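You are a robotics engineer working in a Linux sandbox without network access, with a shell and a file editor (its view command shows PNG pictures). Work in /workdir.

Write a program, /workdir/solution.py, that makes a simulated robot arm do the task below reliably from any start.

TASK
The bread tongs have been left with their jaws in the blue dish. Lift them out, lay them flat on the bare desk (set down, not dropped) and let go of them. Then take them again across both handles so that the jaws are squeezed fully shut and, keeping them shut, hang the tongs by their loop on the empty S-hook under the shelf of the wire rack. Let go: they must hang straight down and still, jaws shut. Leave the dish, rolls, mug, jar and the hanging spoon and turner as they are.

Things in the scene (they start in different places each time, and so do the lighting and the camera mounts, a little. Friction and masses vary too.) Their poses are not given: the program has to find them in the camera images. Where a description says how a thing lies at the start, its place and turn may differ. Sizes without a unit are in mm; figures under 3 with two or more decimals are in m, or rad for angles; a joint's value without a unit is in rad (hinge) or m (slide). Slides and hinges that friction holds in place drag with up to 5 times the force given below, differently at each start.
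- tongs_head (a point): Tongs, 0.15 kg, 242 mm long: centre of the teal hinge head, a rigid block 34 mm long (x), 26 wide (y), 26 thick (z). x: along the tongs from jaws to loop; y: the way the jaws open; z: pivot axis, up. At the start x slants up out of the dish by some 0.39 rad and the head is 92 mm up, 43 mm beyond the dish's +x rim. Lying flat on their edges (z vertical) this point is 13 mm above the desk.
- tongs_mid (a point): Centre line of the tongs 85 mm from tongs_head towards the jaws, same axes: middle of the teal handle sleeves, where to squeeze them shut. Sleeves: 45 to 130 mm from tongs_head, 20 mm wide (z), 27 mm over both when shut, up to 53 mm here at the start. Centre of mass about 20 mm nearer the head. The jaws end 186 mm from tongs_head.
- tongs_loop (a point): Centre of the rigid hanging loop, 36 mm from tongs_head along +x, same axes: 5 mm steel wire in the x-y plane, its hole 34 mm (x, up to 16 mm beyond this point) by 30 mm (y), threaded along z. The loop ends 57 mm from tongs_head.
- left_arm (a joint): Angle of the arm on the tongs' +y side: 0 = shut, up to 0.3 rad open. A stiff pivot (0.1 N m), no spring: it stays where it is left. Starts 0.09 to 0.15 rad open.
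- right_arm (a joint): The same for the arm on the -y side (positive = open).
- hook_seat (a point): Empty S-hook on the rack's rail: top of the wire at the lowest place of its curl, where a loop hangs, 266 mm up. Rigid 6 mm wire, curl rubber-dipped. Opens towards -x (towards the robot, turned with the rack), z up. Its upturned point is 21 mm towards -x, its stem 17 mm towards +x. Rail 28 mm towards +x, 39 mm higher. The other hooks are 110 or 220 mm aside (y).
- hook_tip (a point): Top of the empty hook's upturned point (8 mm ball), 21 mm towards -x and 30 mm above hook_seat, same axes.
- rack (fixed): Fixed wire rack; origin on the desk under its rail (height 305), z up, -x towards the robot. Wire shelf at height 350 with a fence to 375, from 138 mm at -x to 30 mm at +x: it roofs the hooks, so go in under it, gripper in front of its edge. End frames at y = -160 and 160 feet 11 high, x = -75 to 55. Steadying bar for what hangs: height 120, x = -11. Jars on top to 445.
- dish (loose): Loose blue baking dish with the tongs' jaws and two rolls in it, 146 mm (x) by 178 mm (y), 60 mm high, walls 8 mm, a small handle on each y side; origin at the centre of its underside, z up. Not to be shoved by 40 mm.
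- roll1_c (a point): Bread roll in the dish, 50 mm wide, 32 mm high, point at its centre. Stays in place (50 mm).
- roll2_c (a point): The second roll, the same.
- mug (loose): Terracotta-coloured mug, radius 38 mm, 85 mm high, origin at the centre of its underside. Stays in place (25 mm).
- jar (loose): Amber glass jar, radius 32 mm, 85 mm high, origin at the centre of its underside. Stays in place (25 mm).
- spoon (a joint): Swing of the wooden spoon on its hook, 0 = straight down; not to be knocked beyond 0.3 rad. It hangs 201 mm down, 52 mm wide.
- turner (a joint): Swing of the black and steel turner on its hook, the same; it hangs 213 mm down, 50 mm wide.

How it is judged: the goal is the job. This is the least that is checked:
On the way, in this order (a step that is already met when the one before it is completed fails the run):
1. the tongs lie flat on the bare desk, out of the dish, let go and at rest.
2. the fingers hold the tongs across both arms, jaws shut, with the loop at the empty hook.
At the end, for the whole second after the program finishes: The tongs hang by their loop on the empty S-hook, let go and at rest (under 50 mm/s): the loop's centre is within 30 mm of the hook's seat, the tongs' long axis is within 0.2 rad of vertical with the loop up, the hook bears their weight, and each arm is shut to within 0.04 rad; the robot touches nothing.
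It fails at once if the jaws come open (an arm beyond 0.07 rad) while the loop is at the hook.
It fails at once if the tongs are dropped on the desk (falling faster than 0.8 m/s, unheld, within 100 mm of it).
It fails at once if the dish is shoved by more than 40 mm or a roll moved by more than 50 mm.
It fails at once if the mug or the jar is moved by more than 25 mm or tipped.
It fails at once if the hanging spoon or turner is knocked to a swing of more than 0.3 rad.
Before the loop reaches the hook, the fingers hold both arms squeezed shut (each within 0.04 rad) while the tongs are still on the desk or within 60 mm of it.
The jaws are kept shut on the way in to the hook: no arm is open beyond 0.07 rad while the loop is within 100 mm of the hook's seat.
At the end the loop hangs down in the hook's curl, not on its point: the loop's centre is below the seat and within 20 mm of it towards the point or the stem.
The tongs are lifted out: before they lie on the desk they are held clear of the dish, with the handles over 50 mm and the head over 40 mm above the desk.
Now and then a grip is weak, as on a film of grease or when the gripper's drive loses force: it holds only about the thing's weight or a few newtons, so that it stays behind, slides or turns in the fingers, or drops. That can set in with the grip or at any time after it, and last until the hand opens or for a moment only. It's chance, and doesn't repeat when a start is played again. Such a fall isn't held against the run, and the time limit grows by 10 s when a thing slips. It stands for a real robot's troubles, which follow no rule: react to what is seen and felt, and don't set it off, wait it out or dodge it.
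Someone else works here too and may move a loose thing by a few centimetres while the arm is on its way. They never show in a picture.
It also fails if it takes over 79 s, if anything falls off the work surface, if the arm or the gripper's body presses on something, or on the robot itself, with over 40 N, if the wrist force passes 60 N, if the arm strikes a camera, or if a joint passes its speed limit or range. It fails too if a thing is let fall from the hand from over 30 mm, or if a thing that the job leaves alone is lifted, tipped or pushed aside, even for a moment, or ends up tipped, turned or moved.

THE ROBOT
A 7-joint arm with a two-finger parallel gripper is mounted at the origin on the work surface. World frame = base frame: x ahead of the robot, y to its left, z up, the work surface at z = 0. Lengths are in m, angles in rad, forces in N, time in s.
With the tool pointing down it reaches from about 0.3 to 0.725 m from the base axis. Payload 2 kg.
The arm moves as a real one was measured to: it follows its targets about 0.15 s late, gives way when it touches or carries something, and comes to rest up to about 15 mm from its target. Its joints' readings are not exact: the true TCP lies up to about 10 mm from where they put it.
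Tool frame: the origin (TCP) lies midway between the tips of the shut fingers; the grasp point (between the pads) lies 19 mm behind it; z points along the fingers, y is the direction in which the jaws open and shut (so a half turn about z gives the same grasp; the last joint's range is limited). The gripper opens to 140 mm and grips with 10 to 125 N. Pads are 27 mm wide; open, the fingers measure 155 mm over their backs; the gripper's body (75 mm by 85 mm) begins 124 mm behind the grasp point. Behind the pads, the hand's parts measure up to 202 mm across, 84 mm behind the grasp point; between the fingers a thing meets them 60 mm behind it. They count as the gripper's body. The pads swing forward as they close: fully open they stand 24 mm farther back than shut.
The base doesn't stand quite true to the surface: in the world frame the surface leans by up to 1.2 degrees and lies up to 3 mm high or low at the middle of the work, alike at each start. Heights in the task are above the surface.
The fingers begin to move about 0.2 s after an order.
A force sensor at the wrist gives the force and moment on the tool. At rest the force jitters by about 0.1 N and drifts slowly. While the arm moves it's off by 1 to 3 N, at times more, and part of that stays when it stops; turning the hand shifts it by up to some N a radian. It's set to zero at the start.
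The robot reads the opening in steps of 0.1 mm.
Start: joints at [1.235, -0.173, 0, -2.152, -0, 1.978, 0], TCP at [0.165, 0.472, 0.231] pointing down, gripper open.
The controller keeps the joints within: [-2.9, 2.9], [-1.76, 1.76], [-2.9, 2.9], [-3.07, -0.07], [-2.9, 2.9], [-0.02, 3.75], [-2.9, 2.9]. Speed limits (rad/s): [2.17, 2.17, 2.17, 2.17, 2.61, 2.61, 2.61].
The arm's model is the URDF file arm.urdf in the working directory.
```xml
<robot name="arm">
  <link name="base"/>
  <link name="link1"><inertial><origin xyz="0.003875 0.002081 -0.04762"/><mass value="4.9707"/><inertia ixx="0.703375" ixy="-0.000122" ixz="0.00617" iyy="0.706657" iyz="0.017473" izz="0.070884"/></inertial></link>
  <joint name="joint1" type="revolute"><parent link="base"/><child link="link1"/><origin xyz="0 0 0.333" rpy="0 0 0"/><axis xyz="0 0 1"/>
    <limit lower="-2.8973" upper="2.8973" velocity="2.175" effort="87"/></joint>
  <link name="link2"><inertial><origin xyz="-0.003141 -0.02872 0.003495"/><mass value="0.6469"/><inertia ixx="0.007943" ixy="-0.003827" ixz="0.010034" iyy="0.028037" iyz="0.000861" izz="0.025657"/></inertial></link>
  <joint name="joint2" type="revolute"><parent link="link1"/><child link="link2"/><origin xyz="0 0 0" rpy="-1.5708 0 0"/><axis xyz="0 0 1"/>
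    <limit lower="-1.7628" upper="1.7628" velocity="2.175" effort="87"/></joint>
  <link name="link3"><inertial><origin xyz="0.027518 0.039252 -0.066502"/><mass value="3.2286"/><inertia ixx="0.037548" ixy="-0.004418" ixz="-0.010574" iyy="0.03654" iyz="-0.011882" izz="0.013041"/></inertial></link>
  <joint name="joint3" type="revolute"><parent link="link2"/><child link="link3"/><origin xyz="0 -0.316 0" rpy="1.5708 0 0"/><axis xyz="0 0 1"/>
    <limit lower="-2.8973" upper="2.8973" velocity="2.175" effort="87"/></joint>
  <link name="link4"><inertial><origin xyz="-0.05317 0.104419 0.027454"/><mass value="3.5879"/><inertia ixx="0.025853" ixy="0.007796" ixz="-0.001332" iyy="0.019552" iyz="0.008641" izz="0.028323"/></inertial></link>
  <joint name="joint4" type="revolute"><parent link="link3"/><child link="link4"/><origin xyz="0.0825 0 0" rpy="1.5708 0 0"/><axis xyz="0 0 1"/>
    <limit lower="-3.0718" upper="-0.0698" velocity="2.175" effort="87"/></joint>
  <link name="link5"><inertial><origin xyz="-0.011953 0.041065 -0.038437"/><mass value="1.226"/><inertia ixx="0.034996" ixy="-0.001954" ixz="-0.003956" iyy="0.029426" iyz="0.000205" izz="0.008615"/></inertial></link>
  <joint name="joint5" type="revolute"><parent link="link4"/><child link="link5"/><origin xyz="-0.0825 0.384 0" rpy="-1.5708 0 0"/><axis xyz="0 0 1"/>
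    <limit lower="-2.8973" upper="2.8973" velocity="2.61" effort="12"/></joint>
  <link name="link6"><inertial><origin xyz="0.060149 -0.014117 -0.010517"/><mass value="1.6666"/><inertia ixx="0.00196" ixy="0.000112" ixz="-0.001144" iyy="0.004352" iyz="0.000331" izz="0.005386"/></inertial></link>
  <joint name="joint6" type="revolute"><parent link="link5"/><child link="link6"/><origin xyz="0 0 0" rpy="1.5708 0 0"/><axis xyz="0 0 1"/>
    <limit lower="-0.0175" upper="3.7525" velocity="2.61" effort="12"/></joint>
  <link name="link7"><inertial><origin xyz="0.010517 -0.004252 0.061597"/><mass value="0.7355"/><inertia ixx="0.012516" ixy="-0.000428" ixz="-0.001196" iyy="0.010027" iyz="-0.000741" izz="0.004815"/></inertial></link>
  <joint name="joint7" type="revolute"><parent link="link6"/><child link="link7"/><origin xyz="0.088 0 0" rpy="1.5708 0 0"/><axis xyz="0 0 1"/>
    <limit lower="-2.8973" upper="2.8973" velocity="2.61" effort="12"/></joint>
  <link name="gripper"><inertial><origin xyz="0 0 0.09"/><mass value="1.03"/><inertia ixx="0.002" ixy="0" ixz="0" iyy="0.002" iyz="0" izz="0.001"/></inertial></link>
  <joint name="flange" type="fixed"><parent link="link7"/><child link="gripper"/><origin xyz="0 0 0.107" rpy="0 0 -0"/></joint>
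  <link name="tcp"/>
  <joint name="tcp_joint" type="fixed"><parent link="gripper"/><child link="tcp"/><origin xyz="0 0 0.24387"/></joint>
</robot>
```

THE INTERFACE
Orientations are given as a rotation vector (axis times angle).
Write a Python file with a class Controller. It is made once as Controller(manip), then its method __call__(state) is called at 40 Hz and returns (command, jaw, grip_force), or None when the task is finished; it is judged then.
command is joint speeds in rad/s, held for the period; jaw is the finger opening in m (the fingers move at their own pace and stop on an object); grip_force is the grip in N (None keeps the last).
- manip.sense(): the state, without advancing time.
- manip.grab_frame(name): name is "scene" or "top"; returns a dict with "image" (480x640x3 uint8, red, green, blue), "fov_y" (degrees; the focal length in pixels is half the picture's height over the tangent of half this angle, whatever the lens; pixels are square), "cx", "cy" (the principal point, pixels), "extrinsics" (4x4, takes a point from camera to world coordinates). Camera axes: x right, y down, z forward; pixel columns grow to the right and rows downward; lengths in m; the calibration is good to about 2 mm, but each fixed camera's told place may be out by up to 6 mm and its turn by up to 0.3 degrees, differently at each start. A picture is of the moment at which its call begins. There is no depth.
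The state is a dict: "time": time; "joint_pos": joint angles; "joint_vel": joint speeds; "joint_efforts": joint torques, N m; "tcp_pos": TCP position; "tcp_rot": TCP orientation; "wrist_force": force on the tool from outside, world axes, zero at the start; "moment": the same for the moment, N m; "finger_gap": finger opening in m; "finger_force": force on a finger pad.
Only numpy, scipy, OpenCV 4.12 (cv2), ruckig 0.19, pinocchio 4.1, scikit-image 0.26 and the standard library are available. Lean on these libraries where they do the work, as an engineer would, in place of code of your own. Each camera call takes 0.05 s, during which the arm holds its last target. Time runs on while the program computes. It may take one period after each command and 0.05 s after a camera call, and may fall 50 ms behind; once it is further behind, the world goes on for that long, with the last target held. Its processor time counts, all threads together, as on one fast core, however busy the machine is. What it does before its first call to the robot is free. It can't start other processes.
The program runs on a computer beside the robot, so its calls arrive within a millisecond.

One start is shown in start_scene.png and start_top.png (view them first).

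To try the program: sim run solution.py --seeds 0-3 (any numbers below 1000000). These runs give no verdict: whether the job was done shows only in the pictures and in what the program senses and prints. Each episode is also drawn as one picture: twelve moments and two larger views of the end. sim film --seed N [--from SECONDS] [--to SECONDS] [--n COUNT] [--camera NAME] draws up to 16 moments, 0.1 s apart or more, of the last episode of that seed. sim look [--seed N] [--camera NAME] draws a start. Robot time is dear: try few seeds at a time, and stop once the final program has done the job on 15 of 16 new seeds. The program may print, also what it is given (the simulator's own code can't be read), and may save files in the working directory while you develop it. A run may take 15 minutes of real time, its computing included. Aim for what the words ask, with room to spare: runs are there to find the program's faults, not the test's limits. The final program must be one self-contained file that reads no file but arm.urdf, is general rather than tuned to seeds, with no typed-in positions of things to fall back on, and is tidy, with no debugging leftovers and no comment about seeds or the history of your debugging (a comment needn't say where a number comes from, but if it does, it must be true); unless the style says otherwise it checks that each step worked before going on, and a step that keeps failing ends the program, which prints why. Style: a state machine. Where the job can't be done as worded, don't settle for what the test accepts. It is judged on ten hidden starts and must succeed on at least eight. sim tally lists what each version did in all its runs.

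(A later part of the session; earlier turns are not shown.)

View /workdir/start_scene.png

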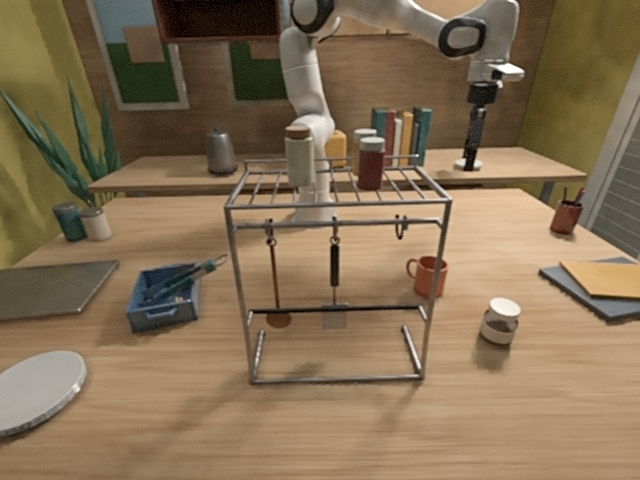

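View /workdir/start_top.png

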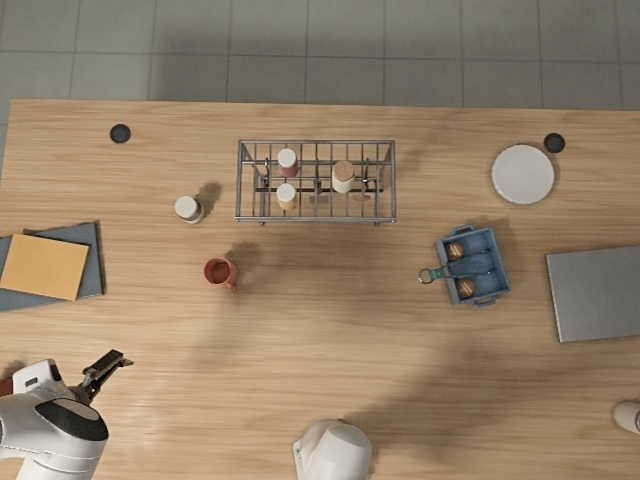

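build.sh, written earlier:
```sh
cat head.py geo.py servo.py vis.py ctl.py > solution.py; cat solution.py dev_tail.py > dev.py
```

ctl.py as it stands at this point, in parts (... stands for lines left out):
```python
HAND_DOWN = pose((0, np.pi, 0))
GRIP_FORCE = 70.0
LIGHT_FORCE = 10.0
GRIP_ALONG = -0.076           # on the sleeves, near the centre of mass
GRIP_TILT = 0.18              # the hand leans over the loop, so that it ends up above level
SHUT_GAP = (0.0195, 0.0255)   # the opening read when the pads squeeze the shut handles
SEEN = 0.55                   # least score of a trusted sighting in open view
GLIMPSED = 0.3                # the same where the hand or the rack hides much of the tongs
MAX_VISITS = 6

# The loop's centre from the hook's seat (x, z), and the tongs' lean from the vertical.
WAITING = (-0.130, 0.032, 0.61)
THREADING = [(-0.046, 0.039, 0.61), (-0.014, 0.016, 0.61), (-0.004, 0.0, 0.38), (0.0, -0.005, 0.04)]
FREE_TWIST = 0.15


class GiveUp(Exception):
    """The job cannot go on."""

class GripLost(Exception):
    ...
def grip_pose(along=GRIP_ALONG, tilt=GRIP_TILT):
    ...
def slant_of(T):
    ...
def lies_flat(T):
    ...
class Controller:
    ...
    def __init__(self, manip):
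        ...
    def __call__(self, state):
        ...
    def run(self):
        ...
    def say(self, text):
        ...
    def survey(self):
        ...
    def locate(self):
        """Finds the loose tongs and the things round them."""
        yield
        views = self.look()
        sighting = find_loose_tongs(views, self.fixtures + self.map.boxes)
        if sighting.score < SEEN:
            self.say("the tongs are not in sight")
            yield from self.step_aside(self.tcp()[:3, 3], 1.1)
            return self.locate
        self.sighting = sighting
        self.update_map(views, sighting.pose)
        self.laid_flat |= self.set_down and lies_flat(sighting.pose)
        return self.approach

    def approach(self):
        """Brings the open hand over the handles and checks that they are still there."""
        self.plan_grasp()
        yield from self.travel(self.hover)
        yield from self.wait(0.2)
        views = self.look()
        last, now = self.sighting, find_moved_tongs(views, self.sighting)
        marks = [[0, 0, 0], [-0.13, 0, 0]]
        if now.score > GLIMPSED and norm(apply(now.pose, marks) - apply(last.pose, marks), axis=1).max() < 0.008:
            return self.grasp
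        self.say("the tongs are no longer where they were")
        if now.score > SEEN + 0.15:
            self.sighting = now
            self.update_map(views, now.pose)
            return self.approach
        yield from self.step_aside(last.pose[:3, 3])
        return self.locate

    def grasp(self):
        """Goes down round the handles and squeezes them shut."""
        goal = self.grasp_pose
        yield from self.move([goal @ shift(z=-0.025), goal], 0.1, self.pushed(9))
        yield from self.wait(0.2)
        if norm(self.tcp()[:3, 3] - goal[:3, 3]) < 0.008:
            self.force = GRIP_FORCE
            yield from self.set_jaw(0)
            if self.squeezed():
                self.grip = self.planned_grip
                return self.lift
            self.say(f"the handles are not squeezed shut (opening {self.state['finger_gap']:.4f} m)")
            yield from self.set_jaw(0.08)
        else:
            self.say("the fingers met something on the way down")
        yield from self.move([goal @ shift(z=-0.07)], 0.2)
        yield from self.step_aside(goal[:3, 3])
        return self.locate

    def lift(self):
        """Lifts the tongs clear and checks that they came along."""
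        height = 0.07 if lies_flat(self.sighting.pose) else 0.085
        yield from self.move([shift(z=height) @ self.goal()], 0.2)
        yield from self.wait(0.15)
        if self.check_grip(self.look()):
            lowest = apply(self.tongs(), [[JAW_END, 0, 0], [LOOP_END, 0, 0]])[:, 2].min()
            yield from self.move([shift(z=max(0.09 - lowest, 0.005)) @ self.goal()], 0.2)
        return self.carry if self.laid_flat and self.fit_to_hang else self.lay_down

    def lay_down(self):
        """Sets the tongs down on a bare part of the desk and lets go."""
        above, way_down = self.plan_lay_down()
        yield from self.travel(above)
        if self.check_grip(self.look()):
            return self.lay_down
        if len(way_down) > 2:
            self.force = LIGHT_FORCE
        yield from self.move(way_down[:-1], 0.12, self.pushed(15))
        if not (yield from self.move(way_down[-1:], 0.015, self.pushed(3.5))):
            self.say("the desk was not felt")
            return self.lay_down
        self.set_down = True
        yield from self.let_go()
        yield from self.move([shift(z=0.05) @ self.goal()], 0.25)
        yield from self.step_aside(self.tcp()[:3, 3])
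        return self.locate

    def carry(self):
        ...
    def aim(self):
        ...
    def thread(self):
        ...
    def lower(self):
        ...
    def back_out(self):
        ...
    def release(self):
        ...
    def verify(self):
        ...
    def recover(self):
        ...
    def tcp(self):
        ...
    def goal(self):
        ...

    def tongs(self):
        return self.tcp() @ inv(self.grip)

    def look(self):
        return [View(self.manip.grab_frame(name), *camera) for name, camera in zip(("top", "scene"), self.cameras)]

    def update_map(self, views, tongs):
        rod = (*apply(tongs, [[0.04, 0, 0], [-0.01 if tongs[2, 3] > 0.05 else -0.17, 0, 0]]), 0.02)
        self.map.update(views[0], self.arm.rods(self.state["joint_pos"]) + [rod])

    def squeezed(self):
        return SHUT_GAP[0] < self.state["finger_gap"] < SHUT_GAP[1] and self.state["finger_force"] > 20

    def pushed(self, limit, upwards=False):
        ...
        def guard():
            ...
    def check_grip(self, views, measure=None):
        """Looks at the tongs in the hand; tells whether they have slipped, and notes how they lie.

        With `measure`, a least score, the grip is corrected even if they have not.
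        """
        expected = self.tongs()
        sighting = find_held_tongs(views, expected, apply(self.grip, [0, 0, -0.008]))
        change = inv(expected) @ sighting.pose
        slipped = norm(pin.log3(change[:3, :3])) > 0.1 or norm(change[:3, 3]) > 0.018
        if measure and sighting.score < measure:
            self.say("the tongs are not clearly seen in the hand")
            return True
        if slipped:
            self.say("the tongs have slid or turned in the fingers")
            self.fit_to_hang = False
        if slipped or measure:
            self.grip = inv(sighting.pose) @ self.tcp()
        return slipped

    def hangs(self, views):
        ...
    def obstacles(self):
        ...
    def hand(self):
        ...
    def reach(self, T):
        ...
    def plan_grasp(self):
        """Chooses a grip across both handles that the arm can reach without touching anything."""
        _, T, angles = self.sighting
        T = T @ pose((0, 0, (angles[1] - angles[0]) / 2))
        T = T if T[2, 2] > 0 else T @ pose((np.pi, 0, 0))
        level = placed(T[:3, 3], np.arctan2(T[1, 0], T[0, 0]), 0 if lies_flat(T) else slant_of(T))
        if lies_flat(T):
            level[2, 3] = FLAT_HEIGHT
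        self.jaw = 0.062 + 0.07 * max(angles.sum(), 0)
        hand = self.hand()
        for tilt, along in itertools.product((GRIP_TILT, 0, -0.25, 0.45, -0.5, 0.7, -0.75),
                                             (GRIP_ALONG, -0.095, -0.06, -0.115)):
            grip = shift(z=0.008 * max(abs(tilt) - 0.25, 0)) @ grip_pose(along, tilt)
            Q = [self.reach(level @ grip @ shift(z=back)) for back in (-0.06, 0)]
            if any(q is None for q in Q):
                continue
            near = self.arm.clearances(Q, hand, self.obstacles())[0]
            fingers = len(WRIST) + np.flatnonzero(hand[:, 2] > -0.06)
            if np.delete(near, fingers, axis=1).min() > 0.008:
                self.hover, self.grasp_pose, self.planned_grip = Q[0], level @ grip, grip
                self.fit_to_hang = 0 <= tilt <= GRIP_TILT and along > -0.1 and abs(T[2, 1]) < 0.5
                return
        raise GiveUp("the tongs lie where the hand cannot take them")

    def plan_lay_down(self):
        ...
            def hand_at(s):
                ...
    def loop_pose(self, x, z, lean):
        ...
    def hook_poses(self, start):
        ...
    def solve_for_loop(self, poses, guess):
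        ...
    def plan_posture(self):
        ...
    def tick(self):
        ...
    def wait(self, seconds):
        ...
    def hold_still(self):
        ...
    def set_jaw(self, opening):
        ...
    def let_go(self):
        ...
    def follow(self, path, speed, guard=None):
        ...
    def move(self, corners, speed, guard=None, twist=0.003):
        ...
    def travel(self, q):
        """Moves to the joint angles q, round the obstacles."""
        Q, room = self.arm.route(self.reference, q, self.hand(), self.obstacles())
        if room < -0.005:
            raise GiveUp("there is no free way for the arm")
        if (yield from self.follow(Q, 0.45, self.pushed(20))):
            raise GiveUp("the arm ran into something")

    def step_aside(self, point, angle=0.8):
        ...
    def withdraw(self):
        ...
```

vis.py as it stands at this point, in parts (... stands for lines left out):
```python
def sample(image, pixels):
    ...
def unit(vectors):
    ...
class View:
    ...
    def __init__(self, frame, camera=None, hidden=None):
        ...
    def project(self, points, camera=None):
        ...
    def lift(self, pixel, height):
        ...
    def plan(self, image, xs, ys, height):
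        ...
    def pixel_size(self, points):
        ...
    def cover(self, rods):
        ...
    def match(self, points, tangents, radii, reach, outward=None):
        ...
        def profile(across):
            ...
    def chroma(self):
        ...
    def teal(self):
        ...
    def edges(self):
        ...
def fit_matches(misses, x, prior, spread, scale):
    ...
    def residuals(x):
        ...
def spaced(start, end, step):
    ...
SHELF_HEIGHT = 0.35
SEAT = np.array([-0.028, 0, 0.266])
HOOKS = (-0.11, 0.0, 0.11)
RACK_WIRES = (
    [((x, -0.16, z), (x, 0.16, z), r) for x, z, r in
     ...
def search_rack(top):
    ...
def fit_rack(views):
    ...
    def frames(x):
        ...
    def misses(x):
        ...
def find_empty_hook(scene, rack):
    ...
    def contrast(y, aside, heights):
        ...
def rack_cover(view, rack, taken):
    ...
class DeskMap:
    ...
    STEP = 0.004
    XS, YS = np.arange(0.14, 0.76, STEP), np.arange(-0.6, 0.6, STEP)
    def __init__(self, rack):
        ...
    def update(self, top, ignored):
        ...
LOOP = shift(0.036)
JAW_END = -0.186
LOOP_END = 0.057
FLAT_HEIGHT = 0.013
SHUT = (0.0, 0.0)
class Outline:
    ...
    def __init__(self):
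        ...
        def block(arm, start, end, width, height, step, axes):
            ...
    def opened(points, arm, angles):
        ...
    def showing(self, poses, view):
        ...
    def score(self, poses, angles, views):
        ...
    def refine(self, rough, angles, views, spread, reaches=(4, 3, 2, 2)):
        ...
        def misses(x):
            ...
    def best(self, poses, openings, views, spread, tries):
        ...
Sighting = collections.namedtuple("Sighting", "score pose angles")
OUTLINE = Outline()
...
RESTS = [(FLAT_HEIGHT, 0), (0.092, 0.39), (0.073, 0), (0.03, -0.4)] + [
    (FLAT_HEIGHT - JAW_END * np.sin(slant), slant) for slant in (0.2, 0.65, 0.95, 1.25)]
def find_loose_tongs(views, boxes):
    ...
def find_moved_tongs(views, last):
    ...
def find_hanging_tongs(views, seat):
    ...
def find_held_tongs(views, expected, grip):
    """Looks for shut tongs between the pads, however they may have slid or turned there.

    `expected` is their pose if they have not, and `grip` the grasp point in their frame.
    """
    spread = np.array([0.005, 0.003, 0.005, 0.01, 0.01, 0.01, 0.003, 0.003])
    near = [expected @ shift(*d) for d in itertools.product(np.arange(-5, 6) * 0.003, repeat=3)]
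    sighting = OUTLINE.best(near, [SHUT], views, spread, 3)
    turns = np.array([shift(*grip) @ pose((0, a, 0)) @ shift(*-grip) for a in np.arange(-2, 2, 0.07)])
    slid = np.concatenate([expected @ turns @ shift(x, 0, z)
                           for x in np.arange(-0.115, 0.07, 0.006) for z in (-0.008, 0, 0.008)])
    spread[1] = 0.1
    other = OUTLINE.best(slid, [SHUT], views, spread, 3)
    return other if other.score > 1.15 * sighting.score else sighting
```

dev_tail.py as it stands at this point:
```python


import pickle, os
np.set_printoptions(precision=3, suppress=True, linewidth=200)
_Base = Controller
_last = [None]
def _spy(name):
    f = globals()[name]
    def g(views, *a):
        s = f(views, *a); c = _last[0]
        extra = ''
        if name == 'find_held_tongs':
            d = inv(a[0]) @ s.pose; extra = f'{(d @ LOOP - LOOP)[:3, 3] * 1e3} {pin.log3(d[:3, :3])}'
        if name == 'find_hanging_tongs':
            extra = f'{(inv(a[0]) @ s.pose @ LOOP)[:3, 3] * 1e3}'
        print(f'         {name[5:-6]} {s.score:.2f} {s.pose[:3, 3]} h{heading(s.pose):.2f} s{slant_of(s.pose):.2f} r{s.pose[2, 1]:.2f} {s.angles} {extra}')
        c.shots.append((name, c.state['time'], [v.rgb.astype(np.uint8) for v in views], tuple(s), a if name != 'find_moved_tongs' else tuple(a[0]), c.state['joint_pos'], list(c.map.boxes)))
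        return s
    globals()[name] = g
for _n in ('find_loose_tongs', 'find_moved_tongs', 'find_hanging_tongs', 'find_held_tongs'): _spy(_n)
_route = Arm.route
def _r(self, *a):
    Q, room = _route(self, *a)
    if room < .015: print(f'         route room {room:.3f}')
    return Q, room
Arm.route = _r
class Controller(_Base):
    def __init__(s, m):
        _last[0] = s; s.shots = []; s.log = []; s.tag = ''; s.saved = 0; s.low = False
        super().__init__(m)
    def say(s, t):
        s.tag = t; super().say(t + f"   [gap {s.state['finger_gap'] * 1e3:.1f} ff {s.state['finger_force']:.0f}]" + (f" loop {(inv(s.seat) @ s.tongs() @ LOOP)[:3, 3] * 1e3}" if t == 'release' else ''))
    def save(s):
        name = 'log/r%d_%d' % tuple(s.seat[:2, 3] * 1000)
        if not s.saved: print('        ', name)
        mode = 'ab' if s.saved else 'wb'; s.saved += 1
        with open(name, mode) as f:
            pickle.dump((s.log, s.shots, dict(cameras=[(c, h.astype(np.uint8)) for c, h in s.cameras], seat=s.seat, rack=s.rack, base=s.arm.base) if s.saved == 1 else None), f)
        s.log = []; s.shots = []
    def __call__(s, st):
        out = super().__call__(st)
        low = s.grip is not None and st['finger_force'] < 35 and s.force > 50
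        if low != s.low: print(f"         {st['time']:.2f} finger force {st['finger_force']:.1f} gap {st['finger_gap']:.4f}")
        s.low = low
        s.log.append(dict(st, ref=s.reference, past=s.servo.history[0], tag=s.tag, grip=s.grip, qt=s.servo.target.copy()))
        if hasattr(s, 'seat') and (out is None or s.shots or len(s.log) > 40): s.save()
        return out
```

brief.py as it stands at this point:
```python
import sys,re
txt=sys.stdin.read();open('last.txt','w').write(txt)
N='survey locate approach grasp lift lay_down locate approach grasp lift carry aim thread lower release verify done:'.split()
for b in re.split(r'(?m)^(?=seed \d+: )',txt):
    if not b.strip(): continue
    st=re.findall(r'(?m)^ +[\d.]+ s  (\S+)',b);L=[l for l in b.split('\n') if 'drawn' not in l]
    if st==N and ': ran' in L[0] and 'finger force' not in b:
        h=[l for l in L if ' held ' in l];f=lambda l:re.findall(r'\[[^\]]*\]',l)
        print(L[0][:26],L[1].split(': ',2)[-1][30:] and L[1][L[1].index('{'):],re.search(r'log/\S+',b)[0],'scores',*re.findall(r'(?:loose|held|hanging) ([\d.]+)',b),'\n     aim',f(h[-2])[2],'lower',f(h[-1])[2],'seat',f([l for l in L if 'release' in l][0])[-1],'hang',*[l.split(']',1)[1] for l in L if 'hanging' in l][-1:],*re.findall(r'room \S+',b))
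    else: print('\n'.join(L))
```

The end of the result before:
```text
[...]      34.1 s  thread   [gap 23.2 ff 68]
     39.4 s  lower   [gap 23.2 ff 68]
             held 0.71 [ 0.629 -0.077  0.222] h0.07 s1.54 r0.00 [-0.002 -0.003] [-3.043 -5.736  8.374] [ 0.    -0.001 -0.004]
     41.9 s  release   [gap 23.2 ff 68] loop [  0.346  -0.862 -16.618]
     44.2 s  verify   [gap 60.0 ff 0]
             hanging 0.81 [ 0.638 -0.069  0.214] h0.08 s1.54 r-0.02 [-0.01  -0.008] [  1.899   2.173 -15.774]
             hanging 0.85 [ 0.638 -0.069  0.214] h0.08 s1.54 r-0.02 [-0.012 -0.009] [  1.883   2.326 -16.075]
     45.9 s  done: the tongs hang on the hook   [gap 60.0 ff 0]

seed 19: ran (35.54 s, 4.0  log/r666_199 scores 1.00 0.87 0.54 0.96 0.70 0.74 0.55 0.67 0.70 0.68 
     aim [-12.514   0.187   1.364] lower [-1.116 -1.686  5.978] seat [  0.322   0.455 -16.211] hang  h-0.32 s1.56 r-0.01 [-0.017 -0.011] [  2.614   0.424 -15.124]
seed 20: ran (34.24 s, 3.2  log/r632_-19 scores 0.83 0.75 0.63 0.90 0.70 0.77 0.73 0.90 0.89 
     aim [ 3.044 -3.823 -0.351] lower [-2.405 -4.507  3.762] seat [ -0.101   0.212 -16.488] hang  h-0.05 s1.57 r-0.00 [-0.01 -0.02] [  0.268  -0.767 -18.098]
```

```bash
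cd /workdir; sim film --seed 9 --from 1.2 --to 3.6 --n 12 --camera scene; python -c "
exec(open('an.py').read());trace('r624_168',0,4,5);trace('r660_66',0,4,5)"
```

```text
picture: /workdir/pics/part_0_9.png
0.00 survey    [-412.3  369.5  -41.5] [0. 0. 0.] [0. 0. 0.] [ 0.    0.01 -0.  ] 140.0 0.0
0.84 approach  [-412.3  369.5  -41.5] [ 0. -0. -0.] [-0.  -0.1 -0.1] [0.01 0.01 0.01] 80.0 0.0
0.97 approach  [-412.   368.2  -42.6] [-0.5  0.6 -0.4] [-0.3  0.4  1. ] [0.07 0.11 0.  ] 80.0 0.0
1.09 approach  [-407.7  357.9  -48.4] [-1.1  3.  -2.1] [-2.1  1.3  0.6] [0.24 0.15 0.01] 78.9 0.0
1.22 approach  [-397.9  329.7  -57.5] [-0.   3.4 -2.5] [-1.4  1.3 -0.7] [0.31 0.04 0.01] 78.9 0.0
1.34 approach  [200.3 390.7 197.8] [ 1.2  2.  -1.1] [1.  1.5 0.2] [ 0.31 -0.16 -0.  ] 78.9 0.0
1.47 approach  [218.3 338.2 186.4] [ 1.3 -0.2 -0.2] [ 1.3  2.4 -2. ] [ 0.23 -0.39  0.01] 78.9 0.0
1.59 approach  [233.5 286.1 175.9] [-0.  -0.6 -0.3] [ 0.8 -2.2 -0.1] [ 0.23 -0.48  0.02] 78.9 0.0
1.72 approach  [249.  235.1 167.2] [-0.8  0.5 -0.5] [-0.4  0.5  0.9] [ 0.23 -0.6  -0.01] 78.9 0.0
1.84 approach  [266.6 183.2 160.4] [ 0.   0.7 -0.4] [ 1.6 -2.2 -0.1] [ 0.14 -0.79 -0.01] 78.9 0.0
1.97 approach  [284.6 130.3 155.8] [ 0.2 -0.3  0.2] [ 1.8 -1.2 -0.9] [-0.1  -0.81  0.01] 78.9 0.0
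2.09 approach  [302.9  78.1 152.8] [-0.3 -0.9  0.9] [ 0.1 -0.  -0.9] [-0.26 -0.83  0.03] 78.9 0.0
2.22 approach  [320.2  27.4 150. ] [-1.5  0.4  2.1] [-0.   0.7  0.5] [-0.33 -0.69  0.01] 78.9 0.0
2.34 approach  [337.3 -23.5 142.7] [-1.2  1.6  1.4] [-0.6 -1.1 -0. ] [-0.41 -0.64  0.03] 78.9 0.0
2.47 approach  [354.  -75.9 132.3] [-1.   1.2 -0.9] [-1.4 -0.3  0.1] [-0.49 -0.59  0.02] 78.9 0.0
2.59 approach  [ 371.3 -129.   123.5] [-0.9  0.1 -2.4] [-0.5 -1.3 -0.6] [-0.53 -0.52  0.03] 78.9 0.0
2.72 approach  [ 389.5 -181.3  118. ] [-0.7 -0.3 -1.5] [-0.8 -0.2  1. ] [-0.55 -0.4   0.03] 78.9 0.0
2.84 approach  [ 407.8 -227.9  115.3] [-0.8  4.9  1. ] [-4.5  9.3  1.7] [ 2.42  0.1  -0.02] 78.9 2.5
2.97 approach  [ 425.3 -269.5  114.2] [-0.4 12.8  3.3] [-0.   4.3  2.3] [ 1.23 -0.34  0.03] 78.9 2.0
3.09 approach  [ 438.8 -319.   112.9] [1.3 0.8 3.4] [-1.9 -1.   1.8] [ 0.1  -0.32  0.01] 78.9 1.1
3.22 approach  [ 442.6 -350.4  111. ] [-1.  -8.8  1.7] [-2.3 -1.9  2.9] [-0.09 -0.15  0.07] 78.9 1.8
3.34 approach  [ 444.7 -354.1  111. ] [-0.7 -5.8  1.6] [-1.9 -1.1  1.2] [-0.44  0.08  0.01] 78.9 0.2
3.47 approach  [ 446.9 -348.1  109.4] [1.5 0.5 0.1] [-1.8  0.1 -1.5] [-0.35 -0.01  0.02] 78.9 0.0
3.91 the tongs [ 442.9 -349.8  107.6] [-2.5 -1.3 -1.7] [-1.8 -0.6 -0.5] [-0.42  0.05  0.03] 78.9 0.0
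0.00 survey    [-536.7  353.   -41.2] [0. 0. 0.] [0. 0. 0.] [ 0.01 -0.01  0.01] 140.0 0.0
0.96 approach  [-536.6  353.   -41.2] [ 0. -0.  0.] [ 0.2 -0.  -0. ] [ 0.01 -0.   -0.  ] 80.0 0.0
1.08 approach  [-536.1  351.9  -42.3] [-0.5  0.6 -0.4] [-1.4  0.2  0.5] [0.05 0.09 0.01] 80.0 0.0
1.21 approach  [-529.8  342.7  -48.2] [-1.  3. -2.] [-1.6  2.  -0.4] [0.23 0.13 0.03] 74.9 0.0
1.33 approach  [-514.2  317.4  -57.6] [-0.   3.4 -2.5] [-2.2  1.8  1.8] [0.32 0.02 0.01] 74.9 0.0
1.46 approach  [197.9 389.8 197.6] [ 1.2  2.1 -1.1] [-0.  -0.9  0.2] [ 0.34 -0.18 -0.01] 74.9 0.0
1.58 approach  [213.8 336.6 186.3] [ 1.3 -0.1 -0.3] [ 0.9  0.3 -0.9] [ 0.24 -0.4   0.01] 74.9 0.0
1.71 approach  [226.7 283.8 176.2] [ 0.  -0.5 -0.4] [-0.4  0.9  0.9] [ 0.26 -0.52 -0.02] 74.9 0.0
1.83 approach  [239.9 232.  168.2] [-0.7  0.5 -0.6] [-0.4  1.  -0.8] [ 0.24 -0.66 -0.03] 74.9 0.0
1.96 approach  [255.2 179.3 162.2] [ 0.   0.7 -0.5] [-1.   3.2 -0.3] [ 0.12 -0.78 -0.  ] 74.9 0.0
2.08 approach  [271.5 126.2 158.2] [ 0.3  0.1 -0.1] [ 1.9  2.3 -2.3] [-0.09 -0.87  0.  ] 74.9 0.0
2.21 approach  [288.4  74.  156.4] [-0.4  0.1  0.9] [ 2.3 -0.9  0.6] [-0.28 -0.84  0.01] 74.9 0.0
2.33 approach  [304.4  22.4 154.5] [-1.5  0.8  2.8] [ 1.8 -0.2  1. ] [-0.34 -0.71  0.01] 74.9 0.0
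2.46 approach  [319.3 -29.5 146.8] [-1.3  1.5  2.1] [0.5 0.7 1. ] [-0.4  -0.66  0.02] 74.9 0.0
2.58 approach  [333.6 -82.6 135.7] [-1.   1.3 -0.9] [ 1.  -0.8  0.8] [-0.53 -0.61  0.  ] 74.9 0.0
2.71 approach  [ 348.4 -136.3  126.4] [-0.7  0.4 -2.8] [ 0.8  0.7 -0.7] [-0.57 -0.54 -0.01] 74.9 0.0
2.83 approach  [ 363.7 -190.1  120.8] [-0.8 -0.8 -1.9] [ 2.2  0.9 -1.3] [-0.59 -0.42 -0.  ] 74.9 0.0
2.96 approach  [ 379.5 -242.4  117.7] [-0.9 -0.5  0.2] [2.2 1.  1.4] [-0.5  -0.29  0.  ] 74.9 0.0
3.08 approach  [ 394.2 -292.1  115.5] [-0.8 -0.8  1.4] [ 2.1 -1.5 -1.3] [-0.6  -0.21 -0.  ] 74.9 0.0
3.21 approach  [ 403.8 -330.   113.6] [-0.9 -2.5  0.8] [ 0.5 -2.4 -0.3] [-0.65 -0.09 -0.02] 74.9 0.0
3.33 approach  [ 408.6 -350.2  112.8] [-1.  -2.7  0.2] [ 0.8 -1.  -0.4] [-0.61  0.   -0.01] 74.9 0.0
3.46 approach  [ 410.4 -354.1  113.3] [-0.4 -1.1  0.7] [ 1.2 -0.1  0.2] [-0.41  0.   -0.01] 74.9 0.0
3.58 approach  [ 411.3 -353.1  113.3] [0.4 0.1 0.7] [ 1.4  0.3 -0.4] [-0.36 -0.03 -0.02] 74.9 0.0
4.00 grasp     [ 411.3 -353.   113.3] [0.5 0.1 0.7] [ 1.3  0.3 -0.2] [-0.39  0.01 -0.02] 74.9 0.0
```

```bash
cd /workdir; python - <<'E'
s=open('ctl.py').read()
s=s.replace('''        self.sighting = sighting
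        self.update_map(views, sighting.pose)
''','''        self.note(views, sighting)
''').replace('''            self.sighting = now
            self.update_map(views, now.pose)
''','''            self.note(views, now)
''')
s=s.replace('''    def update_map(self, views, tongs):
''','''    def note(self, views, sighting):
        """Takes in a sighting of the loose tongs, and where the other things now stand."""
        self.sighting, tongs = sighting, sighting.pose
''')
s=s.replace('''        self.set_down = True
        yield from self.let_go()
        yield from self.move([shift(z=0.05) @ self.goal()], 0.25)
''','''        self.set_down = True
        self.sighting = Sighting(0, placed((*self.tongs()[:2, 3], FLAT_HEIGHT), heading(self.tongs())), np.zeros(2))
        yield from self.let_go()
        yield from self.move([shift(z=0.07) @ self.goal()], 0.25)
''')
s=s.replace('''        Q, room = self.arm.route(self.reference, q, self.hand(), self.obstacles())
        if room < -0.005:
            raise GiveUp("there is no free way for the arm")
        if (yield from self.follow(Q, 0.45, self.pushed(20))):
            raise GiveUp("the arm ran into something")
''','''        boxes = self.obstacles()
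        if self.grip is None and self.sighting:
            boxes.append(box(self.sighting.pose, (JAW_END - 0.03, -0.07, -0.1), (LOOP_END + 0.03, 0.07, 0.013)))
        Q, room = self.arm.route(self.reference, q, self.hand(), boxes)
        if room < -0.005:
            raise GiveUp("there is no free way for the arm")
        if (yield from self.follow(Q, 0.45, self.pushed(15))):
            raise GiveUp("the arm ran into something")
''')
s=s.replace('''                self.grip = self.planned_grip
''','''                self.grip, self.lift_height = self.planned_grip, 0.07 if lies_flat(self.sighting.pose) else 0.085
                self.sighting = None
''').replace('''        height = 0.07 if lies_flat(self.sighting.pose) else 0.085
        yield from self.move([shift(z=height) @ self.goal()], 0.2)''','''        yield from self.move([shift(z=0.08) @ self.goal()], 0.2)''').replace("self.grip, self.lift_height = self.planned_grip, 0.07 if lies_flat(self.sighting.pose) else 0.085\n                self.sighting = None","self.grip, self.sighting = self.planned_grip, None")
s=s.replace("for back in (-0.06, 0)]","for back in (-HOVER, 0)]").replace("goal @ shift(z=-0.07)], 0.2)","goal @ shift(z=-HOVER)], 0.2)")
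s=s.replace("yield from self.move([goal @ shift(z=-0.025), goal], 0.1, self.pushed(9))\n        yield from self.wait(0.2)","if not (yield from self.move([goal @ shift(z=-0.035)], 0.2, self.pushed(9))):\n            yield from self.move([goal], 0.06, self.pushed(7))\n        yield from self.wait(0.2)")
s=s.replace("MAX_VISITS = 6","HOVER = 0.105\nMAX_VISITS = 6")
s=s.replace("norm(change[:3, 3]) > 0.018","norm(change[:3, 3]) > 0.024")
s=s.replace("(-0.004, 0.0, 0.38), (0.0, -0.005, 0.04)","(-0.003, 0.002, 0.38), (0.002, -0.002, 0.04)")
open('ctl.py','w').write(s)
s=open('vis.py').read()
s=s.replace("np.arange(-5, 6) * 0.003","np.arange(-6, 7) * 0.003")
open('vis.py','w').write(s)
s=open('dev_tail.py').read()
s=s.replace("        s.low = low\n",'''        s.low = low
        if s.grip is None and s.jaw > .05 and st['finger_gap'] > .05 and st['finger_force'] > .3 and s.tag != s.touched:
            s.touched = s.tag; print(f"         {st['time']:.2f} open finger force {st['finger_force']:.1f} in {s.tag}")
        if s.first is None and hasattr(s, 'map') and s.map.boxes: s.first = list(s.map.boxes)
        if out is None and s.first:
            s.map.update(s.look()[0], s.arm.rods(st['joint_pos'])); c = lambda B: np.array([inv(F)[:2, 3] for F, h in B if abs(inv(F)[1, 3]) < .47 and inv(F)[0, 3] < .65])
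            print('         shifts', (norm(c(s.first)[:, None] - c(s.map.boxes), axis=-1).min(1) * 1e3).round())
''').replace("s.low = False","s.low = False; s.touched = s.first = None")
open('dev_tail.py','w').write(s)
s=open('brief.py').read()
s=s.replace("print(L[0][:26],L[1].split(': ',2)[-1][30:] and L[1][L[1].index('{'):],","print(L[0][:21],L[1][L[1].index('{'):],").replace("r'room \\S+'","r'room \\S+|shifts.*'")
open('brief.py','w').write(s)
E
sh build.sh; sim run dev.py --seeds 9,18,21-30 | python brief.py
```

```text
seed 9: ran (35.75 s, 3.2 s of it while the program computed)
  peaks (forces smoothed over 0.04 s; joint_speed as a share of its limit): {'wrist_N': 9.28, 'joint_speed': 0.63}
  printed:
      0.0 s  survey   [gap 140.0 ff 0]
      0.0 s  locate   [gap 140.0 ff 0]
             loose 0.92 [ 0.449 -0.268  0.087] h1.53 s0.41 r-0.01 [0.13  0.113] 
      0.4 s  approach   [gap 103.1 ff 0]
             log/r624_168
             moved 0.87 [ 0.449 -0.268  0.087] h1.53 s0.41 r-0.01 [0.13  0.113] 
      3.8 s  grasp   [gap 79.0 ff 0]
             5.63 open finger force 0.7 in grasp
      6.7 s  lift   [gap 23.5 ff 69]
             held 0.86 [ 0.448 -0.261  0.164] h1.52 s0.42 r0.00 [ 0.001 -0.   ] [ 3.259 -0.748 -3.224] [-0.001  0.001 -0.002]
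      7.6 s  lay_down   [gap 23.5 ff 69]
             held 0.65 [ 0.398 -0.017  0.057] h1.57 s-0.00 r-0.01 [-0.001 -0.002] [2.713 5.053 1.855] [-0.     0.001 -0.004]
     14.5 s  locate   [gap 60.0 ff 0]
             loose 0.84 [ 0.388 -0.021  0.013] h1.63 s0.00 r0.00 [0. 0.] 
     14.5 s  approach   [gap 60.0 ff 0]
             moved 0.63 [ 0.389 -0.021  0.012] h1.63 s0.00 r-0.00 [0. 0.] 
     16.3 s  grasp   [gap 62.0 ff 0]
     19.1 s  lift   [gap 23.0 ff 71]
             held 0.69 [ 0.377 -0.018  0.087] h1.63 s0.00 r0.00 [-0.001 -0.001] [ 2.661  6.914 -5.425] [-0.001  0.    -0.001]
     20.0 s  carry   [gap 23.0 ff 70]
     22.8 s  aim   [gap 23.0 ff 70]
             held 0.78 [0.471 0.148 0.266] h0.20 s0.96 r0.01 [ 0.002 -0.002] [-4.377  2.522  1.89 ] [ 0.    -0.001 -0.014]
     23.2 s  thread   [gap 23.0 ff 70]
     28.1 s  lower   [gap 23.0 ff 70]
             held 0.70 [0.624 0.164 0.224] h0.07 s1.53 r0.00 [ 0.    -0.001] [-4.193 -5.286  2.426] [-0.001  0.    -0.003]
     30.4 s  release   [gap 23.0 ff 70] loop [ -0.5     0.751 -15.64 ]
     32.7 s  verify   [gap 60.0 ff 0]
             hanging 0.65 [0.628 0.168 0.214] h-0.07 s1.55 r-0.02 [ 0.    -0.005] [  3.099  -0.571 -15.65 ]
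             hanging 0.69 [0.627 0.168 0.215] h-0.08 s1.55 r-0.02 [-0.005 -0.009] [  1.878  -0.24  -15.366]
     34.4 s  done: the tongs hang on the hook   [gap 60.0 ff 0]
             shifts [7. 0. 0.]

seed 18: ran (36.55 s, 3.65 s of it while the program computed)
  peaks (forces smoothed over 0.04 s; joint_speed as a share of its limit): {'wrist_N': 12.65, 'joint_speed': 0.63}
  printed:
      0.0 s  survey   [gap 140.0 ff 0]
      0.0 s  locate   [gap 140.0 ff 0]
             loose 0.75 [ 0.407 -0.311  0.087] h1.28 s0.41 r0.01 [0.142 0.099] 
      0.3 s  approach   [gap 119.8 ff 0]
             log/r637_-70
             moved 0.75 [ 0.408 -0.311  0.088] h1.28 s0.41 r0.01 [0.142 0.099] 
      3.7 s  grasp   [gap 78.9 ff 0]
      6.6 s  lift   [gap 23.9 ff 69]
             held 0.83 [ 0.406 -0.304  0.169] h1.25 s0.41 r0.00 [-0.    -0.002] [ 4.816  0.599 -0.587] [-0.001  0.003 -0.005]
      7.5 s  lay_down   [gap 23.9 ff 69]
             route room 0.015
             held 0.63 [ 0.366 -0.04   0.06 ] h1.56 s-0.00 r-0.01 [ 0.    -0.001] [6.153 4.203 3.342] [-0.     0.002 -0.006]
     14.1 s  locate   [gap 60.0 ff 0]
             loose 0.93 [ 0.357 -0.043  0.013] h1.64 s0.00 r0.00 [-0.  0.] 
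     14.2 s  approach   [gap 60.0 ff 0]
             moved 0.70 [ 0.358 -0.043  0.012] h1.64 s0.00 r-0.00 [-0.  0.] 
     16.1 s  grasp   [gap 62.0 ff 0]
             17.93 open finger force 1.4 in grasp
     18.7 s  lift   [gap 23.2 ff 71]
             held 0.69 [ 0.35  -0.04   0.086] h1.63 s0.00 r0.01 [-0.001 -0.002] [ 1.892  3.916 -6.766] [-0.    -0.    -0.005]
     19.7 s  carry   [gap 23.2 ff 68]
     23.0 s  aim   [gap 23.2 ff 68]
             held 0.79 [ 0.48  -0.057  0.262] h-0.10 s0.96 r0.01 [ 0.001 -0.003] [-8.915  4.094  2.113] [ 0.     0.    -0.012]
     23.4 s  thread   [gap 23.2 ff 68]
     28.6 s  lower   [gap 23.2 ff 68]
             held 0.69 [ 0.635 -0.077  0.226] h0.07 s1.53 r0.00 [-0.002 -0.003] [-1.951 -5.495  3.586] [-0.     0.001 -0.001]
     31.1 s  release   [gap 23.2 ff 68] loop [ -0.035  -0.849 -15.973]
     33.4 s  verify   [gap 60.0 ff 0]
             hanging 0.82 [ 0.638 -0.07   0.213] h0.04 s1.56 r-0.01 [-0.007 -0.01 ] [  0.947   0.546 -16.808]
             hanging 0.82 [ 0.638 -0.07   0.213] h0.05 s1.56 r-0.01 [-0.009 -0.011] [  0.902   0.527 -16.846]
     35.1 s  done: the tongs hang on the hook   [gap 60.0 ff 0]
             shifts [6. 0. 2.]

seed 21: ran (36.68 s {'wrist_N': 8.54, 'joint_speed': 0.59} log/r685_-72 scores 1.03 0.90 0.65 0.95 0.45 0.76 0.67 0.78 0.80 
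     aim [-2.814  2.629  2.123] lower [ 1.037 -5.848 -1.917] seat [  0.343  -0.268 -14.672] hang  h0.13 s1.56 r-0.01 [-0.005 -0.012] [ -0.827   0.018 -17.118] shifts [2. 0. 0.]
seed 22: ran (37.18 s {'wrist_N': 6.87, 'joint_speed': 0.58} log/r665_15 scores 0.86 0.63 0.58 0.79 0.52 0.80 0.56 0.90 0.89 
     aim [-14.128  -0.496  -8.197] lower [ 8.694 -5.887 18.071] seat [  0.143  -0.188 -16.113] hang  h0.03 s1.56 r0.01 [-0.01  -0.013] [  2.618  -1.485 -16.002] shifts [6. 2. 0.]
seed 23: ran (36.67 s {'wrist_N': 8.69, 'joint_speed': 0.62} log/r657_8 scores 0.95 0.83 0.60 0.81 0.60 0.92 0.68 0.91 0.92 
     aim [-4.7    3.081  3.433] lower [-1.288 -7.23   4.858] seat [  0.135   0.979 -17.202] hang  h-0.05 s1.55 r0.01 [-0.01  -0.012] [  2.135  -0.169 -17.179] shifts [8. 0. 2.]
seed 24: ran (35.22 s, 3.54 s of it while the program computed)
  peaks (forces smoothed over 0.04 s; joint_speed as a share of its limit): {'wrist_N': 10.98, 'joint_speed': 0.61}
  printed:
      0.0 s  survey   [gap 140.0 ff 0]
      0.0 s  locate   [gap 140.0 ff 0]
             loose 0.96 [ 0.385 -0.289  0.089] h1.61 s0.41 r-0.00 [0.1   0.091] 
      0.2 s  approach   [gap 139.1 ff 0]
             log/r594_176
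             moved 0.92 [ 0.385 -0.289  0.089] h1.60 s0.41 r-0.00 [0.1   0.092] 
      3.5 s  grasp   [gap 75.4 ff 0]
             5.50 open finger force 3.4 in grasp
      6.3 s  lift   [gap 23.0 ff 72]
             held 0.89 [ 0.384 -0.28   0.161] h1.59 s0.42 r0.01 [ 0.001 -0.001] [ 2.274 -1.55  -9.13 ] [-0.001  0.001 -0.008]
      7.2 s  lay_down   [gap 23.0 ff 68]
             held 0.63 [ 0.334 -0.022  0.053] h1.57 s-0.00 r-0.01 [-0.    -0.001] [-0.34   6.685 -3.251] [-0.001  0.002 -0.003]
     13.2 s  locate   [gap 60.0 ff 0]
             loose 0.83 [ 0.336 -0.024  0.013] h1.57 s0.00 r-0.00 [-0.001 -0.001] 
     13.2 s  approach   [gap 60.0 ff 0]
             moved 0.63 [ 0.333 -0.024  0.013] h1.58 s-0.00 r-0.00 [-0.002 -0.002] 
     15.0 s  grasp   [gap 62.0 ff 0]
     18.0 s  lift   [gap 23.2 ff 70]
             held 0.68 [ 0.325 -0.02   0.091] h1.57 s0.00 r-0.00 [-0.002 -0.002] [ 1.999  8.322 -2.805] [-0.  0. -0.]
     19.0 s  carry   [gap 23.2 ff 70]
     22.0 s  aim   [gap 23.2 ff 70]
             held 0.70 [0.435 0.159 0.259] h0.17 s0.96 r0.01 [ 0.003 -0.001] [-10.849   6.291   3.367] [ 0.    -0.001 -0.013]
     22.3 s  thread   [gap 23.2 ff 70]
     27.5 s  lower   [gap 23.2 ff 70]
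             held 0.71 [0.591 0.17  0.227] h0.10 s1.53 r0.01 [ 0.    -0.002] [-0.823 -5.947  5.735] [-0.001 -0.    -0.007]
     29.8 s  release   [gap 23.2 ff 70] loop [ -0.145  -0.009 -13.194]
     32.2 s  verify   [gap 60.0 ff 0]
             hanging 0.75 [0.595 0.176 0.214] h0.04 s1.55 r0.02 [-0.011 -0.019] [  0.925  -0.569 -16.226]
             hanging 0.76 [0.595 0.176 0.213] h0.05 s1.56 r0.01 [-0.01  -0.016] [  0.775  -0.517 -16.512]
     33.8 s  done: the tongs hang on the hook   [gap 60.0 ff 0]
             shifts [2. 0. 0.]

seed 25: ran (37.91 s {'wrist_N': 7.85, 'joint_speed': 0.69} log/r669_45 scores 0.87 0.81 0.59 0.78 0.62 0.68 0.66 0.92 0.92 
     aim [-15.74   -1.249  -9.106] lower [ 9.53  -6.601 18.638] seat [  0.188   0.167 -16.353] hang  h-0.06 s1.56 r0.00 [-0.01  -0.013] [  3.664  -0.507 -15.869] shifts [7. 0. 3.]
seed 26: ran (35.78 s, 3.01 s of it while the program computed)
  peaks (forces smoothed over 0.04 s; joint_speed as a share of its limit): {'wrist_N': 11.68, 'joint_speed': 0.56}
  printed:
      0.0 s  survey   [gap 140.0 ff 0]
      0.0 s  locate   [gap 140.0 ff 0]
             loose 0.94 [ 0.385 -0.258  0.089] h1.84 s0.41 r0.02 [0.103 0.119] 
      0.3 s  approach   [gap 128.0 ff 0]
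             log/r660_-57
             moved 0.92 [ 0.386 -0.258  0.089] h1.84 s0.41 r0.02 [0.102 0.119] 
      3.6 s  grasp   [gap 77.5 ff 0]
             5.37 open finger force 5.8 in grasp
      6.2 s  lift   [gap 23.0 ff 70]
             held 0.88 [ 0.385 -0.248  0.163] h1.84 s0.41 r-0.00 [-0.  0.] [ 2.078 -2.886 -9.474] [-0.001  0.002  0.001]
      7.2 s  lay_down   [gap 23.0 ff 69]
             held 0.58 [ 0.336 -0.021  0.051] h1.57 s-0.00 r-0.01 [-0.001 -0.002] [ 1.514  6.487 -3.407] [-0.     0.002 -0.004]
     13.8 s  locate   [gap 60.0 ff 0]
             loose 0.91 [ 0.33  -0.024  0.013] h1.56 s0.00 r-0.00 [0. 0.] 
     13.8 s  approach   [gap 60.0 ff 0]
             moved 0.73 [ 0.332 -0.023  0.013] h1.54 s0.00 r-0.00 [0.001 0.001] 
     15.5 s  grasp   [gap 62.0 ff 0]
     18.3 s  lift   [gap 23.1 ff 70]
             held 0.57 [ 0.32  -0.019  0.092] h1.55 s0.00 r-0.00 [ 0.    -0.001] [ 4.15   6.773 -1.925] [-0.     0.001 -0.005]
     19.2 s  carry   [gap 23.1 ff 70]
     22.3 s  aim   [gap 23.1 ff 70]
             held 0.84 [ 0.502 -0.07   0.262] h0.02 s0.96 r0.01 [-0.    -0.003] [-9.847  5.448  3.367] [-0.   -0.   -0.01]
     22.7 s  thread   [gap 23.1 ff 70]
     27.8 s  lower   [gap 23.1 ff 70]
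             held 0.73 [ 0.657 -0.061  0.228] h0.12 s1.53 r0.01 [-0.002 -0.004] [-0.023 -4.107  5.689] [-0.    -0.    -0.007]
     30.3 s  release   [gap 23.1 ff 70] loop [ -0.075   0.03  -16.358]
     32.6 s  verify   [gap 60.0 ff 0]
             hanging 0.85 [ 0.662 -0.057  0.213] h0.11 s1.55 r0.02 [-0.006 -0.014] [  1.298  -1.034 -16.847]
             hanging 0.91 [ 0.662 -0.057  0.213] h0.12 s1.55 r0.02 [-0.007 -0.013] [  0.586  -1.091 -17.192]
     34.4 s  done: the tongs hang on the hook   [gap 60.0 ff 0]
             shifts [7. 2. 0.]

seed 27: ran (35.55 s {'wrist_N': 10.2, 'joint_speed': 0.69} log/r615_159 scores 0.96 0.81 0.60 0.95 0.60 0.85 0.65 0.74 0.76 
     aim [-3.857  0.77  -0.269] lower [-3.279 -5.047  3.746] seat [ -0.391   0.148 -15.23 ] hang  h0.03 s1.55 r0.00 [-0.009 -0.004] [  0.298   0.267 -16.574] shifts [2. 0. 0.]
seed 28: ran (36.59 s, 4.09 s of it while the program computed)
  peaks (forces smoothed over 0.04 s; joint_speed as a share of its limit): {'wrist_N': 11.5, 'joint_speed': 0.62}
  printed:
      0.0 s  survey   [gap 140.0 ff 0]
      0.0 s  locate   [gap 140.0 ff 0]
             loose 0.85 [ 0.449 -0.248  0.09 ] h1.72 s0.39 r-0.01 [0.089 0.081] 
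      0.3 s  approach   [gap 121.9 ff 0]
             log/r639_-58
             moved 0.81 [ 0.45  -0.248  0.09 ] h1.73 s0.39 r-0.01 [0.089 0.082] 
      3.6 s  grasp   [gap 73.9 ff 0]
             5.56 open finger force 2.7 in grasp
      6.4 s  lift   [gap 23.1 ff 70]
             held 0.76 [ 0.449 -0.239  0.165] h1.72 s0.40 r0.00 [-0.    -0.001] [ 2.26  -2.361 -7.08 ] [-0.001 -0.    -0.003]
      7.3 s  lay_down   [gap 23.0 ff 70]
             held 0.59 [0.367 0.005 0.054] h1.56 s-0.00 r-0.01 [ 0.    -0.002] [ 0.129  6.551 -0.176] [-0.     0.001 -0.007]
     14.4 s  locate   [gap 60.0 ff 0]
             loose 0.86 [0.367 0.001 0.013] h1.57 s0.00 r0.00 [0. 0.] 
     14.4 s  approach   [gap 60.0 ff 0]
             moved 0.61 [0.367 0.001 0.013] h1.57 s0.00 r0.00 [0.001 0.001] 
     16.5 s  grasp   [gap 62.0 ff 0]
     19.3 s  lift   [gap 23.1 ff 70]
             held 0.66 [0.355 0.004 0.089] h1.57 s-0.00 r0.00 [-0.001 -0.001] [ 1.643  8.679 -3.49 ] [-0.     0.001 -0.   ]
     20.3 s  carry   [gap 23.1 ff 70]
     23.3 s  aim   [gap 23.1 ff 70]
             held 0.77 [ 0.482 -0.03   0.264] h-0.12 s0.96 r0.01 [ 0.001 -0.003] [-6.785  4.522  4.396] [ 0.001  0.    -0.011]
     23.7 s  thread   [gap 23.1 ff 70]
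     28.8 s  lower   [gap 23.1 ff 70]
             held 0.72 [ 0.632 -0.063  0.223] h-0.28 s1.53 r0.00 [-0.002 -0.003] [-4.633 -6.662  6.376] [ 0.001  0.    -0.001]
     31.2 s  release   [gap 23.1 ff 70] loop [  0.506   1.022 -16.829]
     33.5 s  verify   [gap 60.0 ff 0]
             hanging 0.76 [ 0.64  -0.058  0.213] h-0.12 s1.56 r-0.01 [-0.008 -0.01 ] [  1.089   0.643 -16.853]
             hanging 0.76 [ 0.64  -0.058  0.213] h-0.13 s1.56 r-0.01 [-0.008 -0.008] [  0.516   0.611 -17.103]
     35.2 s  done: the tongs hang on the hook   [gap 60.0 ff 0]
             shifts [11.  0. 93.]

seed 29: ran (36.53 s {'wrist_N': 4.77, 'joint_speed': 0.63} log/r640_-100 scores 0.91 0.74 0.51 0.93 0.62 0.84 0.62 0.85 0.91 
     aim [-1.18   0.762  0.277] lower [-1.923 -4.713  1.157] seat [  0.312   0.042 -15.012] hang  h0.10 s1.55 r-0.02 [-0.012 -0.007] [ -1.239   1.092 -17.36 ] shifts [7. 0. 2. 0.]
seed 30: ran (36.28 s {'wrist_N': 9.26, 'joint_speed': 0.68} log/r637_137 scores 0.95 0.75 0.53 0.94 0.65 0.74 0.59 0.65 0.66 
     aim [-5.394  0.758  2.039] lower [-2.36  -4.169  5.34 ] seat [ -0.227   0.053 -15.735] hang  h-0.09 s1.55 r0.01 [-0.006 -0.006] [ -0.69    1.172 -17.053] shifts [0. 4. 0.]
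```

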